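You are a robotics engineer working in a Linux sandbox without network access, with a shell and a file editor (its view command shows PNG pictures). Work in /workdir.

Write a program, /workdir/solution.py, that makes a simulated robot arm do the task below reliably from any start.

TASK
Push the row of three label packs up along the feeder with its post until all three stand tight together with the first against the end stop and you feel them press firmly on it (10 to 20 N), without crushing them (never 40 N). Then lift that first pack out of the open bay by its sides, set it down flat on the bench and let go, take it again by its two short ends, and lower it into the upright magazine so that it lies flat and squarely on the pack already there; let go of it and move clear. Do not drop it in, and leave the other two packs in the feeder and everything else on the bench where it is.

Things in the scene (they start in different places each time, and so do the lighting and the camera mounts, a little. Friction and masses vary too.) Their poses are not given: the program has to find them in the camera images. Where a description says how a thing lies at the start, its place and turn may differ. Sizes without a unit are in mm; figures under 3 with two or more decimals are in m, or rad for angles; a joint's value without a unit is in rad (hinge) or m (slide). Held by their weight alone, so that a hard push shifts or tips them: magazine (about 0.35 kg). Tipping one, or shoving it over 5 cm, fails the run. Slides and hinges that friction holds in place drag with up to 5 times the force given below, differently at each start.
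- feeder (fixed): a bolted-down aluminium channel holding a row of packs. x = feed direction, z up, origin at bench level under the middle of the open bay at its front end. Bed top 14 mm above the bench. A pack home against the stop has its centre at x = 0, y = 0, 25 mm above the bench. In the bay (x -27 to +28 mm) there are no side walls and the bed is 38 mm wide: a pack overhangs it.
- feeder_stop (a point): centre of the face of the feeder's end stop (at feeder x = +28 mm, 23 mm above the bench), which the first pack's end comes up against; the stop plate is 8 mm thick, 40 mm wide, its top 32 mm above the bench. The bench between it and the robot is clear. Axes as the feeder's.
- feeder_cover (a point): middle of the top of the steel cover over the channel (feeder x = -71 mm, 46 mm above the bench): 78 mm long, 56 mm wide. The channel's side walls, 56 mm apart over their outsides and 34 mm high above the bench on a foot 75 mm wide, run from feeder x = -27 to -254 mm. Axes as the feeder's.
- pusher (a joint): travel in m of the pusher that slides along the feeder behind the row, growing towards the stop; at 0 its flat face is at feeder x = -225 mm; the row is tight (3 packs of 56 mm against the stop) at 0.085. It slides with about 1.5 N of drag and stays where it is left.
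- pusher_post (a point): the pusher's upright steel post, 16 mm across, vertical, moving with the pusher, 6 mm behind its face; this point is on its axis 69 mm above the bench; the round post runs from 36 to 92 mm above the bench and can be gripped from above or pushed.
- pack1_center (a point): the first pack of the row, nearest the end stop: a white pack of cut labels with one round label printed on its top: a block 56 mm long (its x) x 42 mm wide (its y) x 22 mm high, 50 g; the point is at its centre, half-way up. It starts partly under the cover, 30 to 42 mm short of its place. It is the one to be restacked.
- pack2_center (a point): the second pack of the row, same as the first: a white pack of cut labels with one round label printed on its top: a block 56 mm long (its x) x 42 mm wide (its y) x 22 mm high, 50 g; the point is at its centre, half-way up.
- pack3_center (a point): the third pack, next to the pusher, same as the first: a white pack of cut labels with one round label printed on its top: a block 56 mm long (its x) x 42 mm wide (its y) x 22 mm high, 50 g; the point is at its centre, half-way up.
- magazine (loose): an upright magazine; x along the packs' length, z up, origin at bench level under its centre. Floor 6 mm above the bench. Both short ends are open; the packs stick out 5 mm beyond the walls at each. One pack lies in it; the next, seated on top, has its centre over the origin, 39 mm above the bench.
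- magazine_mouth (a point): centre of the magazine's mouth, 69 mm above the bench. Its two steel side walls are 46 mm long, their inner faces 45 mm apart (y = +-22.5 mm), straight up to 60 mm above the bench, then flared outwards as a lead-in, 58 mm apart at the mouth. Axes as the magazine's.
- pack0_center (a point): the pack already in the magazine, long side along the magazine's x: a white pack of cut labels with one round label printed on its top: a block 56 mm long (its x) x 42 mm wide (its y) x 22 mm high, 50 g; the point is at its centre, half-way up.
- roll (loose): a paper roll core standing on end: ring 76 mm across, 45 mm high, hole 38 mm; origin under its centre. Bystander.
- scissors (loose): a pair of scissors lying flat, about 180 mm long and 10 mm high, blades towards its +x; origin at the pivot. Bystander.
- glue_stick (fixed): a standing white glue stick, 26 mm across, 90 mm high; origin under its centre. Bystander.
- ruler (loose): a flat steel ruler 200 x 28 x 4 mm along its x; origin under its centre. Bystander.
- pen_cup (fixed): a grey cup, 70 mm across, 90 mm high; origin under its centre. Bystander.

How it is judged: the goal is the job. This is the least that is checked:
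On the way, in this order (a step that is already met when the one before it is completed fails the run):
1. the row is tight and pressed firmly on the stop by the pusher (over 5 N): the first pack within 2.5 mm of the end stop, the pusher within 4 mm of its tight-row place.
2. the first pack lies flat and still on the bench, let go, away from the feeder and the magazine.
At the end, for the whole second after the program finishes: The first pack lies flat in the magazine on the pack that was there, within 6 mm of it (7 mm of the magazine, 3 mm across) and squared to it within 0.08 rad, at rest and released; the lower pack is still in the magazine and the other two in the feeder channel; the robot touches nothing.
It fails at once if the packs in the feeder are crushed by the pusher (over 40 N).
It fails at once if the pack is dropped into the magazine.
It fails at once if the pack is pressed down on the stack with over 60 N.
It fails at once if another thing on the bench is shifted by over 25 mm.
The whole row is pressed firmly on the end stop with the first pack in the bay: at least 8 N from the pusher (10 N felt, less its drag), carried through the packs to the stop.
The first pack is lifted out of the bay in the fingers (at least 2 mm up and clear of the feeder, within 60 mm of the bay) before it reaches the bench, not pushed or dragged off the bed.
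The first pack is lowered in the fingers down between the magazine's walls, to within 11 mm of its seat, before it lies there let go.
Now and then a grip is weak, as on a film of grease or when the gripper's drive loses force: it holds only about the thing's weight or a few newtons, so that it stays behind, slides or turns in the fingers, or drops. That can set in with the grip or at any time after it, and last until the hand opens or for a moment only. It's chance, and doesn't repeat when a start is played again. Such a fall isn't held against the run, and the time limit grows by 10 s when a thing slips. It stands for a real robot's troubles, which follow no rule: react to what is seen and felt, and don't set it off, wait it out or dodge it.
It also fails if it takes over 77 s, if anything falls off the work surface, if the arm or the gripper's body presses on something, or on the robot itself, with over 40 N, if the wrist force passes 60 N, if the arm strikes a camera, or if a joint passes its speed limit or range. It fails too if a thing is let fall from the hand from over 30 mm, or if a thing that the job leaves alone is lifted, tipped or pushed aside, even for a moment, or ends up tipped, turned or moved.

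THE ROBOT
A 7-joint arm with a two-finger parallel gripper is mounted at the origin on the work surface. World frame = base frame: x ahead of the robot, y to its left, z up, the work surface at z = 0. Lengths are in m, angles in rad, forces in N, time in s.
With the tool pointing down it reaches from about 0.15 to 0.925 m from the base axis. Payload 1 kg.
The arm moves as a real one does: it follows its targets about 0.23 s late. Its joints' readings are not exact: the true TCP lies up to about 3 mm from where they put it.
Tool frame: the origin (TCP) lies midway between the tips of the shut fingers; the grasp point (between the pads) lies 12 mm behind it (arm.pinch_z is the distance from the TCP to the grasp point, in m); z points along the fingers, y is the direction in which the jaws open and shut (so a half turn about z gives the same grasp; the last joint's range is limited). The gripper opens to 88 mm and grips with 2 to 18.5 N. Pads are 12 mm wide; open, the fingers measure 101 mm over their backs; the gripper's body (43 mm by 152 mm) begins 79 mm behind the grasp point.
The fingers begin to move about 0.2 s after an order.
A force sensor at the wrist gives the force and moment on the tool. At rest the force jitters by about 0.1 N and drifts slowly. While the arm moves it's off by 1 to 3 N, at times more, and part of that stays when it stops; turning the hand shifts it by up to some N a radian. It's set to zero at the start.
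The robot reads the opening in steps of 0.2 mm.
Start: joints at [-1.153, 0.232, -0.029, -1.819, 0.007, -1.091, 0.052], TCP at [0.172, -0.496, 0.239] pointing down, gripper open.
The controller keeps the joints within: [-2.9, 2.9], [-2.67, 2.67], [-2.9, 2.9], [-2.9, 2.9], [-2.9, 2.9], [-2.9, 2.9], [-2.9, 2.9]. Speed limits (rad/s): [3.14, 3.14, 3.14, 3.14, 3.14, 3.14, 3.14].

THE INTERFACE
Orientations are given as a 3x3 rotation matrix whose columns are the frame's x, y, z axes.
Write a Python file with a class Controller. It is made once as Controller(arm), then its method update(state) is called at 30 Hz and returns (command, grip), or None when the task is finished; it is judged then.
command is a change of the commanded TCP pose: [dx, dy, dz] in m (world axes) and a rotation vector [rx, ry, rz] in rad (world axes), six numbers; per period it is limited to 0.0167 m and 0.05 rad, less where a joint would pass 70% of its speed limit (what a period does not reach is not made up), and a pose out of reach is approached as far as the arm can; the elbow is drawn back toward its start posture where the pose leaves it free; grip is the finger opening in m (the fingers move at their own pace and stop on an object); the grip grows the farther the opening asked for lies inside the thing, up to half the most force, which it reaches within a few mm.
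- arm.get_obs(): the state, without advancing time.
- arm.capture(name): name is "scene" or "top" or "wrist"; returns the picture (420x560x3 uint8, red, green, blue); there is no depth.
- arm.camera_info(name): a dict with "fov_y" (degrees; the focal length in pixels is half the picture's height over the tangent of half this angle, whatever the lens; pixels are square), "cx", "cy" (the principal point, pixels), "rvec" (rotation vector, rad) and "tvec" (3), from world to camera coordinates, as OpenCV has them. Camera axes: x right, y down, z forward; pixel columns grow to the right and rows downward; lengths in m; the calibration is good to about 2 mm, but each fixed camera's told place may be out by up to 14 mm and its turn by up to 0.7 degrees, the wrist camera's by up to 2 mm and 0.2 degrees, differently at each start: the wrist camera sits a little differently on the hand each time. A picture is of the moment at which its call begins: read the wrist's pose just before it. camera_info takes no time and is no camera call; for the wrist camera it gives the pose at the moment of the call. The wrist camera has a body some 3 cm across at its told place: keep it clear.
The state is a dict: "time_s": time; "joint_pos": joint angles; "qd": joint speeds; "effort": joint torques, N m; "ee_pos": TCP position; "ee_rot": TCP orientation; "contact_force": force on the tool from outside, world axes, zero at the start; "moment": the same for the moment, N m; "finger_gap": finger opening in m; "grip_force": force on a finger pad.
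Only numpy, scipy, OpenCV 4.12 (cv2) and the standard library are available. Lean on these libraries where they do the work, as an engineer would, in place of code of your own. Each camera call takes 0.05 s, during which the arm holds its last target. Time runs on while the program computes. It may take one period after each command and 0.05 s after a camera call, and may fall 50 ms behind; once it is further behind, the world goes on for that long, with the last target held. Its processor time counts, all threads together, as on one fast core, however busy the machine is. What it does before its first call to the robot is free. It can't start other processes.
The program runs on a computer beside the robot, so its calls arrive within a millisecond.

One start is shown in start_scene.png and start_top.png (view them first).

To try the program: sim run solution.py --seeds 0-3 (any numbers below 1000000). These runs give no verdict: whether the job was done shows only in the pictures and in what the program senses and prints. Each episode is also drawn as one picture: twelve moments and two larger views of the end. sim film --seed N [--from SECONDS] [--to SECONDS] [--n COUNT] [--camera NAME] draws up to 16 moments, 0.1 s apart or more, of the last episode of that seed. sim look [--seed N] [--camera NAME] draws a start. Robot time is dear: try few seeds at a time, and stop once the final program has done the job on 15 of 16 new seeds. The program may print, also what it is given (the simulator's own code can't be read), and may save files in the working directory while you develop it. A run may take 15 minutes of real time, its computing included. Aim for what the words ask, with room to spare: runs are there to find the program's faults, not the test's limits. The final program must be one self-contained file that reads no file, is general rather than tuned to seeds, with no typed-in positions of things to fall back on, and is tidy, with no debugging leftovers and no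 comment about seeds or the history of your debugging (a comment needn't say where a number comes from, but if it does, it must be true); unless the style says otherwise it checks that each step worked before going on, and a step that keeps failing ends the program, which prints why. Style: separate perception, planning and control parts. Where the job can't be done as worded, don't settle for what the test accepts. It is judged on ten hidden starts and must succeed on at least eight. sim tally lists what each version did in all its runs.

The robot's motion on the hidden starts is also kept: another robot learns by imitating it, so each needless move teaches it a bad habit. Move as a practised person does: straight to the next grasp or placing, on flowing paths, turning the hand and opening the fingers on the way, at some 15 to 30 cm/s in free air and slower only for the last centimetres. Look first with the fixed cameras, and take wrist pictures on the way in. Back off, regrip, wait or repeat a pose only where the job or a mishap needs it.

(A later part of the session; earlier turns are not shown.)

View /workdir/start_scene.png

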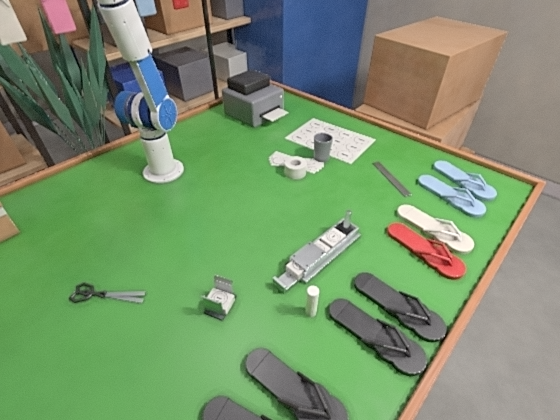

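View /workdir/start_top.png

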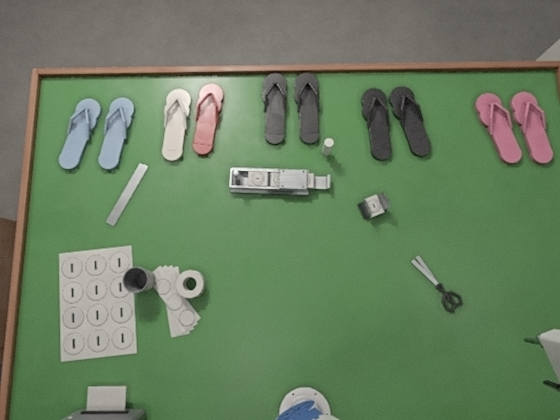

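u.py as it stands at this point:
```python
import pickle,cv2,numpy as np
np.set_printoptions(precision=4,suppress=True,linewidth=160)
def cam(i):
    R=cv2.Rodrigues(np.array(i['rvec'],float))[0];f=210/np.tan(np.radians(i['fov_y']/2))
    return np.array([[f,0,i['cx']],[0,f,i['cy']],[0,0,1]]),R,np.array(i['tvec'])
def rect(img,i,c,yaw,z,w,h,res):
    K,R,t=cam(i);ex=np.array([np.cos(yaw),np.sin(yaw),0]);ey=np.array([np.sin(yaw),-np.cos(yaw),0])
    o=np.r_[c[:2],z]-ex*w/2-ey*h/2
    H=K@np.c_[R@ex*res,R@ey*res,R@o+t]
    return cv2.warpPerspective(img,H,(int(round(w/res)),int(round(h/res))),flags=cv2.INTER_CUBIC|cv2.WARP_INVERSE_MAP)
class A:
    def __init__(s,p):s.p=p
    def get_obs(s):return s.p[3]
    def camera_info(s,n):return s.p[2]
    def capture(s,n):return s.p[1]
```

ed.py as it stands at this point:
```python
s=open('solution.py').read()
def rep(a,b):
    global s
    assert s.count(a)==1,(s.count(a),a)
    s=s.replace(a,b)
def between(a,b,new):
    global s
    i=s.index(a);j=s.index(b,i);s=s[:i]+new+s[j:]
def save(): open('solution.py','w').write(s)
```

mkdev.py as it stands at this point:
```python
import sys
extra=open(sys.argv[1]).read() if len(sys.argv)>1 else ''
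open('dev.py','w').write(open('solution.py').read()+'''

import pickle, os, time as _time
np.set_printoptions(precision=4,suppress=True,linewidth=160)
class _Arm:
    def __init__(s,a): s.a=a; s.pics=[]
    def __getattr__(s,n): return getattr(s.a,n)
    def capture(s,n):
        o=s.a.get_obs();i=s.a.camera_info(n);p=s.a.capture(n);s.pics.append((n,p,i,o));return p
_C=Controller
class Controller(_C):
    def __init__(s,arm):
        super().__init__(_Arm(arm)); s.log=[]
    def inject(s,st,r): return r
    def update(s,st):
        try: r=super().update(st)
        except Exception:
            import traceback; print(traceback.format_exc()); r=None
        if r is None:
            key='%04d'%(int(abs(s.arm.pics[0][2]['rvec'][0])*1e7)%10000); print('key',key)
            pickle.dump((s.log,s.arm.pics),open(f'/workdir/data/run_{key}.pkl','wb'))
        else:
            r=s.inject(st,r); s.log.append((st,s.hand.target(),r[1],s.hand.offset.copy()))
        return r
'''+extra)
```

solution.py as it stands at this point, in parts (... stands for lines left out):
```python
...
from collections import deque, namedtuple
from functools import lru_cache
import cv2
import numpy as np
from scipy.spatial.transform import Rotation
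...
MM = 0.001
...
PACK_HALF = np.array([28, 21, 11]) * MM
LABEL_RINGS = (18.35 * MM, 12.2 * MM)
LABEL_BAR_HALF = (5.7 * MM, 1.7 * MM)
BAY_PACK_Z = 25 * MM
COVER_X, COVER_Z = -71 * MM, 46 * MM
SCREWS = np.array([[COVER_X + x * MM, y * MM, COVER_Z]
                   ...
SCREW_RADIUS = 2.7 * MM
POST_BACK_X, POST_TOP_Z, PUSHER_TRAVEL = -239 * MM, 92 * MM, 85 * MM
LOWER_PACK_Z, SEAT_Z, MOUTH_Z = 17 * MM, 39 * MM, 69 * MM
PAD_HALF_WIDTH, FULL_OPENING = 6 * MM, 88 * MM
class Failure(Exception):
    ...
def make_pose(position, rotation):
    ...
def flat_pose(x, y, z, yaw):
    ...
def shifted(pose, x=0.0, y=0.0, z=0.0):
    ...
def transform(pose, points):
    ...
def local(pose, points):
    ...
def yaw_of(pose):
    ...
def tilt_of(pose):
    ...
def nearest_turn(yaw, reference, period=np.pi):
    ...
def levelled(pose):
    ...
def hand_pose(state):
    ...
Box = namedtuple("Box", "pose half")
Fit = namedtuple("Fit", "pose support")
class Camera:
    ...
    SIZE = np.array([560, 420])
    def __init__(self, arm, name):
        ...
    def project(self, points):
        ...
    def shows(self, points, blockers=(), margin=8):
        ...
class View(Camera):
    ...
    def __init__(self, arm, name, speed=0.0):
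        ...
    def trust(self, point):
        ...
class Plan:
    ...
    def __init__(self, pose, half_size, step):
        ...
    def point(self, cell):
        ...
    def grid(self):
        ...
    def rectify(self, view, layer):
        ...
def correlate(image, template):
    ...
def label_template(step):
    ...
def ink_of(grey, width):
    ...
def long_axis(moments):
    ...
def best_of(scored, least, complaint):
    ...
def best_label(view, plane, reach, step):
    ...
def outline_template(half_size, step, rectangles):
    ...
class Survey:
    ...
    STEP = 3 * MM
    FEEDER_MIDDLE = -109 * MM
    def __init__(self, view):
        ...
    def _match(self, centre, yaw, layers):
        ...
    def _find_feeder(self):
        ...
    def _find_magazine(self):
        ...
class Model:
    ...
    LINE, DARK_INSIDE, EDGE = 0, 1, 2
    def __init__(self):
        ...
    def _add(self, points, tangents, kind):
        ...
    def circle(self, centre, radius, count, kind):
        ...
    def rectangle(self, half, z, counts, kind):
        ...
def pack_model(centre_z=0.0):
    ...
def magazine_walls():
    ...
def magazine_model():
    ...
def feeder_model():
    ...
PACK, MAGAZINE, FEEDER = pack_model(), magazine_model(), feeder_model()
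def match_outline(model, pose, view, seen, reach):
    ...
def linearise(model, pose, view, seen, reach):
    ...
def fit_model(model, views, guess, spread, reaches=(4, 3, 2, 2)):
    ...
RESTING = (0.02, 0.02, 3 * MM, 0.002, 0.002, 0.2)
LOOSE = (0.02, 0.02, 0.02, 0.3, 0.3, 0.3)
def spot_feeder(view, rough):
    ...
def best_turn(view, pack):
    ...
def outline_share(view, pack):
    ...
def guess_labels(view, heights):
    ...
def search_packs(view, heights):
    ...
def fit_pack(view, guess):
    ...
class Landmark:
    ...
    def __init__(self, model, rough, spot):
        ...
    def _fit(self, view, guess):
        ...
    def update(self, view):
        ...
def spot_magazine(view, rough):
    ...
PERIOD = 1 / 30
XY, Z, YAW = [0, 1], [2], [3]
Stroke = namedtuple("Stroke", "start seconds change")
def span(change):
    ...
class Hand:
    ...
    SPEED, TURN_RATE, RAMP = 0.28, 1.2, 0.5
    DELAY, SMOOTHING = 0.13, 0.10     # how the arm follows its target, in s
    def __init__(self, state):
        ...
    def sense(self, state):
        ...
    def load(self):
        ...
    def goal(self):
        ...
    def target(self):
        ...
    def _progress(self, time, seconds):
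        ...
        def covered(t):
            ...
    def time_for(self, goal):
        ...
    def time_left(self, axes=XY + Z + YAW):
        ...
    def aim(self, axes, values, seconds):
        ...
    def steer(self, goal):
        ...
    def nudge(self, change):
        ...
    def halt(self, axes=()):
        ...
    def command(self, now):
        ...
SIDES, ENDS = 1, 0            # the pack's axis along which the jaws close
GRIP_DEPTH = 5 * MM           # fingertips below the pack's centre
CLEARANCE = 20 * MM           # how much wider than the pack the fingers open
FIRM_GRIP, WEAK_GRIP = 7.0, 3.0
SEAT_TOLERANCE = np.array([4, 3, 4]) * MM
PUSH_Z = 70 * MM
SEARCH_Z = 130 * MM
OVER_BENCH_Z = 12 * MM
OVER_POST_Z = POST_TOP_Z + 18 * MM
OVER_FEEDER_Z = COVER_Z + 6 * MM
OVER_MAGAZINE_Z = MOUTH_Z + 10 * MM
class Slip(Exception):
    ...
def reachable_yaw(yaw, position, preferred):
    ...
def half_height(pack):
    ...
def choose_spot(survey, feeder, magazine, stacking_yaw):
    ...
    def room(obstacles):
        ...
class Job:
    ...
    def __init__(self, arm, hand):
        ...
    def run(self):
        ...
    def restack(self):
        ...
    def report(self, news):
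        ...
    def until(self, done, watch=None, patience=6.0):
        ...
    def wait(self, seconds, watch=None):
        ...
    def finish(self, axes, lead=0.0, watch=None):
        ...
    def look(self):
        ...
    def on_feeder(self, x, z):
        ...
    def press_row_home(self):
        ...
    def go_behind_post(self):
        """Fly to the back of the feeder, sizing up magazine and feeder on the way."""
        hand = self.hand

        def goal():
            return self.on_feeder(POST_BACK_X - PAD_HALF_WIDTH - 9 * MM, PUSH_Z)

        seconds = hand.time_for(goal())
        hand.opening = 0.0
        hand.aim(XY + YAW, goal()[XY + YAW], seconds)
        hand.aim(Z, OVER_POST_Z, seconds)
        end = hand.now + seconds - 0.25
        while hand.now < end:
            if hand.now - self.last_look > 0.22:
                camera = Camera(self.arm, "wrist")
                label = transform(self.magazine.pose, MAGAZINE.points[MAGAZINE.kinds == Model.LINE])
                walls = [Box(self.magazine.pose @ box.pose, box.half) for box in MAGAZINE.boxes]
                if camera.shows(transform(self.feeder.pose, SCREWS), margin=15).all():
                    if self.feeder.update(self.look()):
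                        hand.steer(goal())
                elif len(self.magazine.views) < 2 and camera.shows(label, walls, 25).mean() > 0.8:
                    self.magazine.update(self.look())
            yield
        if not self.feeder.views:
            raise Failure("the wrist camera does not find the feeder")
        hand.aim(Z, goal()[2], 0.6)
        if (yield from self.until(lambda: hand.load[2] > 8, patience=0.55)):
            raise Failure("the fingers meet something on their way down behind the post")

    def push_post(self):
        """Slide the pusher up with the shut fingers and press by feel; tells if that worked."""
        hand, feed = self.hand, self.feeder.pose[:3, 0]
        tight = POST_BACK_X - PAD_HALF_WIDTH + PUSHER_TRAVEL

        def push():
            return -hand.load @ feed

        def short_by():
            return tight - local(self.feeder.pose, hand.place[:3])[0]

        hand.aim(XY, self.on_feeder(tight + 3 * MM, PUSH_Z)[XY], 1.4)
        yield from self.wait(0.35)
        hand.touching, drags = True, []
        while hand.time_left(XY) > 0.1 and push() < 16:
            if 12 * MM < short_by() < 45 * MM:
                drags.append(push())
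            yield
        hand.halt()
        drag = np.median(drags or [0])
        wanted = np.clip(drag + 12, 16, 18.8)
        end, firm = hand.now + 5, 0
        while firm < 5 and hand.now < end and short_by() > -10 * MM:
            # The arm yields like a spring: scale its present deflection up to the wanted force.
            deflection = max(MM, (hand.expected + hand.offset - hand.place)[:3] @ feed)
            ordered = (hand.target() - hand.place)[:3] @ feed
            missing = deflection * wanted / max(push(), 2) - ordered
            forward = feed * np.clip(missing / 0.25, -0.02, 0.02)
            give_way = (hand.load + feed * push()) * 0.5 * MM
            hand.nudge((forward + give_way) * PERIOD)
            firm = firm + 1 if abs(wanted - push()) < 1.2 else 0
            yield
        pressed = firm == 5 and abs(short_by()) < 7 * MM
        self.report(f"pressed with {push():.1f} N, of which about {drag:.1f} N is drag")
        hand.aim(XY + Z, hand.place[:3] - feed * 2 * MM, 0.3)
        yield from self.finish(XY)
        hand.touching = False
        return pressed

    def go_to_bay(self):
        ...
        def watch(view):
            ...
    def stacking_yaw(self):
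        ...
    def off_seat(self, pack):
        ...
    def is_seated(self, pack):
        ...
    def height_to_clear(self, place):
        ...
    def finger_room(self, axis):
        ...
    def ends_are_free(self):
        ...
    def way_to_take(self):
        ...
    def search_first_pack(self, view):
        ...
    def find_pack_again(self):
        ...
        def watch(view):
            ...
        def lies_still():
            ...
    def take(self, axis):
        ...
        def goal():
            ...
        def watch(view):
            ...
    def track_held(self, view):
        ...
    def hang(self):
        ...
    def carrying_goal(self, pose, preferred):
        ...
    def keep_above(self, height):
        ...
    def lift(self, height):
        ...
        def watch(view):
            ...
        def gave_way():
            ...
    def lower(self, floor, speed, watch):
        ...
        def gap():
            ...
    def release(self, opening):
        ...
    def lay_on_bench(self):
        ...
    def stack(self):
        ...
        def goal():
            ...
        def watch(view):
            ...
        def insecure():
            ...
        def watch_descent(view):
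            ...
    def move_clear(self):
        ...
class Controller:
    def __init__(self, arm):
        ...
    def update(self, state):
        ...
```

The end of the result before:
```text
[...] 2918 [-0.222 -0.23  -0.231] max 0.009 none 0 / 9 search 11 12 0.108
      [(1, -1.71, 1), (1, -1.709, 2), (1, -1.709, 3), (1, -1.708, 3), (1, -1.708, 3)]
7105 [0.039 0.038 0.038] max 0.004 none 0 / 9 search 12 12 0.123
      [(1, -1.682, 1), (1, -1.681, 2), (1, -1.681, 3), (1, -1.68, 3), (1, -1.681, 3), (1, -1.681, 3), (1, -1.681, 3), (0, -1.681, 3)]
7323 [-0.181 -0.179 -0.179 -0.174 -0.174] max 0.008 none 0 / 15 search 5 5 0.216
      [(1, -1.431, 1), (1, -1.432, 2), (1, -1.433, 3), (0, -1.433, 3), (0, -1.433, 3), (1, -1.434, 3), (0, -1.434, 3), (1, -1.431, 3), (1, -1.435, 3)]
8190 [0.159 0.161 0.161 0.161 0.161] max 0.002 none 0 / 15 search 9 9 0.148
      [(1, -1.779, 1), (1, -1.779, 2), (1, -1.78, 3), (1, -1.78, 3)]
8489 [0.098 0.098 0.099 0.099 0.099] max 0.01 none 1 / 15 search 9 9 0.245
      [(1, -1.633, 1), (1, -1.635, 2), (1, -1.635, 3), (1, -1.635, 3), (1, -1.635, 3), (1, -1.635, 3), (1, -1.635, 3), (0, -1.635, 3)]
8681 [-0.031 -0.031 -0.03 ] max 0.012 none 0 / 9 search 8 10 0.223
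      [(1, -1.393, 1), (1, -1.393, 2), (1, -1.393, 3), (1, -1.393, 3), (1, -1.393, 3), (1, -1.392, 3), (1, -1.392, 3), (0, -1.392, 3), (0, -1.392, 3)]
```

```bash
cd /workdir; cat > t11.py <<'E'
from u import *
from solution import *
import glob
for fn in sorted(glob.glob('data/run_*.pkl')):
    L,P=pickle.load(open(fn,'rb'))
    S=Survey(View(A(P[0]),'top'));F=Landmark(FEEDER,S.feeder,spot_feeder);out=[];V=[]
    for p in P[1:]:
        t=p[3]['time_s']
        if 1.5<t<10:
            v=View(A(p),'wrist');V.append((t,v))
            if F.views or v.shows(transform(F.pose,SCREWS)).all():F.update(v)
    for t,v in V:
        n=v.shows(transform(F.pose,SCREWS)).sum()
        if n<2:continue
        f=fit_model(FEEDER,[v],spot_feeder(v,S.feeder),RESTING);g=fit_model(FEEDER,[v],F.pose,RESTING)
        out.append('%.1f:%d %.2f(%.0f)/%.2f'%(t,n,f.support,np.linalg.norm(f.pose[:3,3]-F.pose[:3,3])*1e3,g.support))
    print(fn[-8:-4],' | '.join(out))
E
python3 t11.py
```

```text
0003 2.7:4 0.94(3)/0.96 | 2.9:4 0.83(2)/0.83 | 3.2:4 0.60(3)/0.65 | 3.4:4 0.62(3)/0.56 | 8.2:4 0.67(1)/0.62 | 8.4:4 0.65(1)/0.69 | 8.7:2 0.80(0)/0.80 | 9.0:2 0.80(0)/0.80 | 9.3:2 0.77(0)/0.77
2594 2.2:4 0.92(1)/0.92 | 2.4:4 0.90(1)/0.90 | 2.7:4 0.90(0)/0.88 | 2.9:4 0.83(0)/0.83 | 7.8:4 0.92(0)/0.92 | 8.1:2 0.70(0)/0.70 | 8.3:2 0.70(0)/0.70 | 10.0:2 0.00(10)/0.27
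2601 2.0:2 0.57(1)/0.67 | 2.3:3 1.00(1)/1.00 | 2.6:4 0.98(2)/1.00 | 2.8:4 0.71(3)/0.71 | 3.1:4 0.42(3)/0.48 | 8.1:4 0.58(2)/0.58 | 8.3:2 0.73(1)/0.73 | 8.6:2 0.77(1)/0.77 | 8.9:2 0.80(1)/0.80
2692 2.2:2 0.83(1)/0.90 | 2.5:4 0.98(1)/0.98 | 2.7:4 0.96(1)/0.98 | 3.0:4 0.98(1)/1.00 | 7.9:4 0.94(0)/0.94 | 8.2:2 0.77(1)/0.77 | 8.4:2 0.77(0)/0.77
2918 3.0:4 0.94(1)/0.94 | 3.3:4 1.00(1)/1.00 | 3.5:4 1.00(0)/1.00 | 3.8:4 0.96(0)/0.96 | 8.9:4 0.92(0)/0.92 | 9.2:2 0.80(0)/0.77 | 9.5:2 0.73(0)/0.73
7105 2.9:4 0.98(0)/0.96 | 3.2:4 0.98(1)/0.98 | 3.4:4 0.92(0)/0.92 | 3.7:4 0.85(0)/0.85 | 8.1:4 0.85(0)/0.88 | 8.4:2 0.80(0)/0.83 | 8.7:2 0.77(0)/0.77
7323 2.1:4 0.90(3)/0.90 | 2.4:4 0.83(3)/0.83 | 2.6:4 0.83(2)/0.83 | 2.9:4 0.71(3)/0.73 | 3.1:4 0.67(2)/0.60 | 8.0:4 0.81(1)/0.81 | 8.3:2 0.70(1)/0.67 | 8.6:2 0.80(1)/0.80 | 8.8:2 0.73(1)/0.73
8190 2.8:4 0.96(1)/0.98 | 3.1:4 1.00(0)/0.98 | 3.3:4 0.96(0)/0.98 | 3.6:4 0.88(0)/0.90 | 9.1:4 0.92(0)/0.92 | 9.3:2 0.73(1)/0.73 | 9.6:2 0.70(1)/0.70
8489 1.9:3 1.00(0)/1.00 | 2.1:4 1.00(0)/1.00 | 2.4:4 0.98(1)/0.98 | 2.6:4 0.94(0)/0.96 | 2.9:4 0.85(0)/0.88 | 7.9:4 0.85(0)/0.88 | 8.2:2 0.73(0)/0.73 | 8.4:2 0.73(0)/0.73
8681 1.9:4 1.00(1)/1.00 | 2.2:4 1.00(0)/1.00 | 2.5:4 1.00(0)/1.00 | 2.7:4 0.98(0)/0.98 | 3.0:4 0.96(0)/0.96 | 7.6:4 0.98(0)/0.98 | 7.9:2 0.77(0)/0.77 | 8.2:2 0.80(0)/0.80
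```

```bash
cd /workdir; python3 - <<'E'
from ed import *
rep('''        if not self.feeder.views:
            raise Failure("the wrist camera does not find the feeder")
''','''        if not self.feeder.views:
            yield from self.look_at_feeder_from_rest()
            hand.aim(XY + YAW, goal()[XY + YAW], hand.time_for(goal()))
            yield from self.finish(XY, 0.25)
''')
rep('''    def push_post(self):''','''    def look_at_feeder_from_rest(self):
        goal = self.on_feeder(COVER_X - 60 * MM, OVER_POST_Z)
        self.hand.aim(XY, goal[XY], self.hand.time_for(goal))
        yield from self.finish(XY, -0.2)
        if not (yield from self.until(lambda: self.feeder.views, self.feeder.update, 1.0)):
            raise Failure("the wrist camera does not find the feeder")

    def push_post(self):''')
save()
E
awk 'length>102{print FNR": "length}' solution.py; sim run solution.py --seeds 100-105
```

```text
seed 100: ran (21.8 s)
  peaks (forces smoothed over 0.04 s; joint_speed as a share of its limit): {'wrist_N': 17.77, 'joint_speed': 0.42}
  printed:
    7.2 s: pressed with 16.1 N, of which about 4.8 N is drag
    20.4 s: done, [ 0.4 -0.4  2.3] mm and 0.002 rad off the exact seat
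seed 101: ran (24.65 s)
  peaks (forces smoothed over 0.04 s; joint_speed as a share of its limit): {'wrist_N': 15.69, 'joint_speed': 0.4}
  printed:
    7.4 s: pressed with 15.0 N, of which about 2.9 N is drag
    16.4 s: the grip has given way
    17.9 s: the grip has given way
    23.3 s: done, [ 0.8 -0.5  0.1] mm and -0.002 rad off the exact seat
seed 102: ran (21.97 s)
  peaks (forces smoothed over 0.04 s; joint_speed as a share of its limit): {'wrist_N': 16.88, 'joint_speed': 0.4}
  printed:
    7.4 s: pressed with 15.5 N, of which about 3.0 N is drag
    20.6 s: done, [ 0.8 -0.8 -0.2] mm and 0.001 rad off the exact seat
seed 103: ran (21.35 s)
  peaks (forces smoothed over 0.04 s; joint_speed as a share of its limit): {'wrist_N': 15.67, 'joint_speed': 0.43}
  printed:
    7.1 s: pressed with 15.5 N, of which about 4.4 N is drag
    20.0 s: done, [ 1.5 -0.4  1. ] mm and -0.003 rad off the exact seat
seed 104: ran (23.92 s)
  peaks (forces smoothed over 0.04 s; joint_speed as a share of its limit): {'wrist_N': 16.31, 'joint_speed': 0.45}
  printed:
    7.2 s: pressed with 15.3 N, of which about 2.5 N is drag
    16.1 s: the pack is not held securely
    16.2 s: the pack has left the fingers
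    22.6 s: done, [ 0.8 -0.2  1.2] mm and -0.000 rad off the exact seat
seed 105: ran (24.72 s)
  peaks (forces smoothed over 0.04 s; joint_speed as a share of its limit): {'wrist_N': 19.01, 'joint_speed': 0.42}
  printed:
    7.2 s: pressed with 18.0 N, of which about 6.7 N is drag
    23.4 s: done, [-0.1 -0.7 -0. ] mm and 0.016 rad off the exact seat
seed 100 drawn, picture: /workdir/pics/film_21_100.png
seed 101 drawn, picture: /workdir/pics/film_21_101.png
seed 102 drawn, picture: /workdir/pics/film_21_102.png
seed 103 drawn, picture: /workdir/pics/film_21_103.png
seed 104 drawn, picture: /workdir/pics/film_21_104.png
seed 105 drawn, picture: /workdir/pics/film_21_105.png
6 run
```

View /workdir/pics/film_21_105.png

```bash
cd /workdir; sim film --seed 101 --from 15.4 --to 19.6 --n 16 --camera wrist; sim film --seed 105 --from 7 --to 23 --n 16 --camera wrist
```

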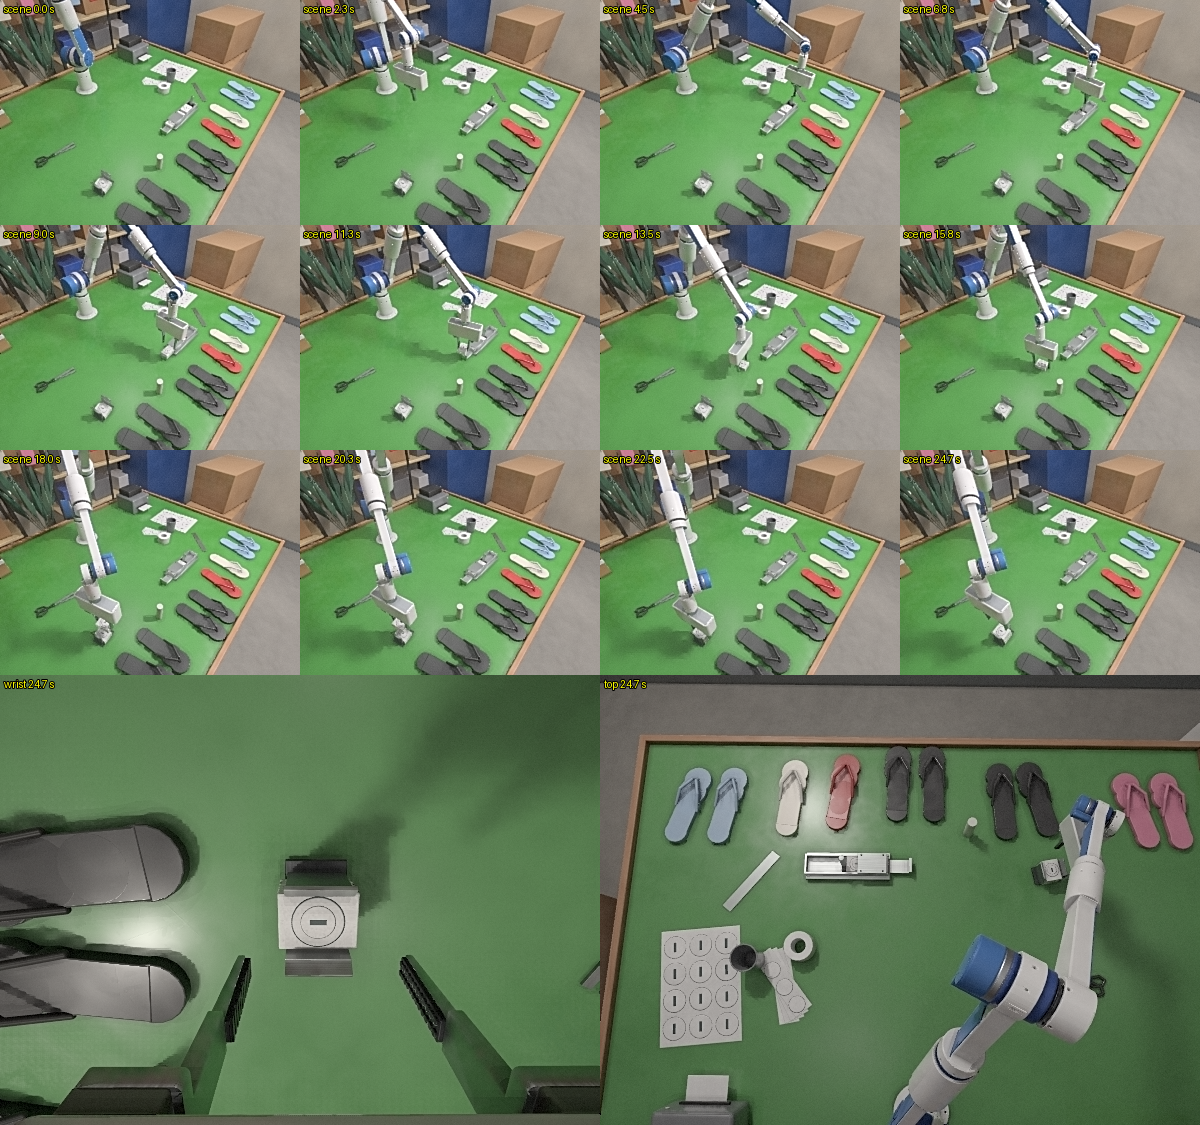

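```text
picture: /workdir/pics/part_1_101.png
picture: /workdir/pics/part_2_105.png
```

View /workdir/pics/part_2_105.png

```bash
cd /workdir; python3 mkdev.py; sim run dev.py --seeds 105; sim run dev.py --seeds 101
```

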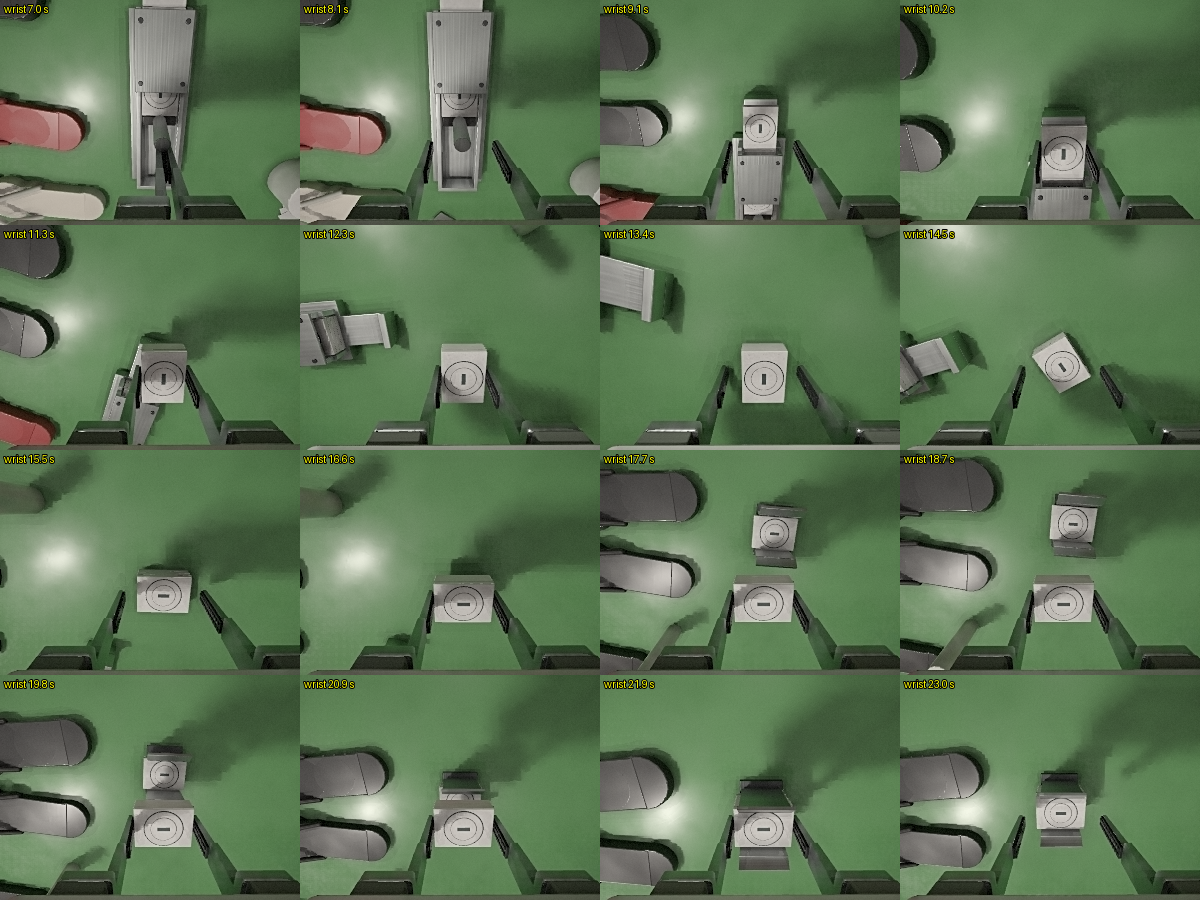

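```text
seed 105: ran (24.72 s)
  peaks (forces smoothed over 0.04 s; joint_speed as a share of its limit): {'wrist_N': 19.01, 'joint_speed': 0.42}
  printed:
    7.2 s: pressed with 18.0 N, of which about 6.7 N is drag
    23.4 s: done, [-0.1 -0.7  0.1] mm and -0.001 rad off the exact seat
    key 3773
seed 105 drawn, picture: /workdir/pics/film_22_105.png
1 run
seed 101: ran (21.55 s)
  peaks (forces smoothed over 0.04 s; joint_speed as a share of its limit): {'wrist_N': 15.69, 'joint_speed': 0.4}
  printed:
    7.4 s: pressed with 15.0 N, of which about 2.9 N is drag
    20.2 s: done, [ 0.8 -0.5 -0.1] mm and -0.001 rad off the exact seat
    key 1054
seed 101 drawn, picture: /workdir/pics/film_23_101.png
1 run
```

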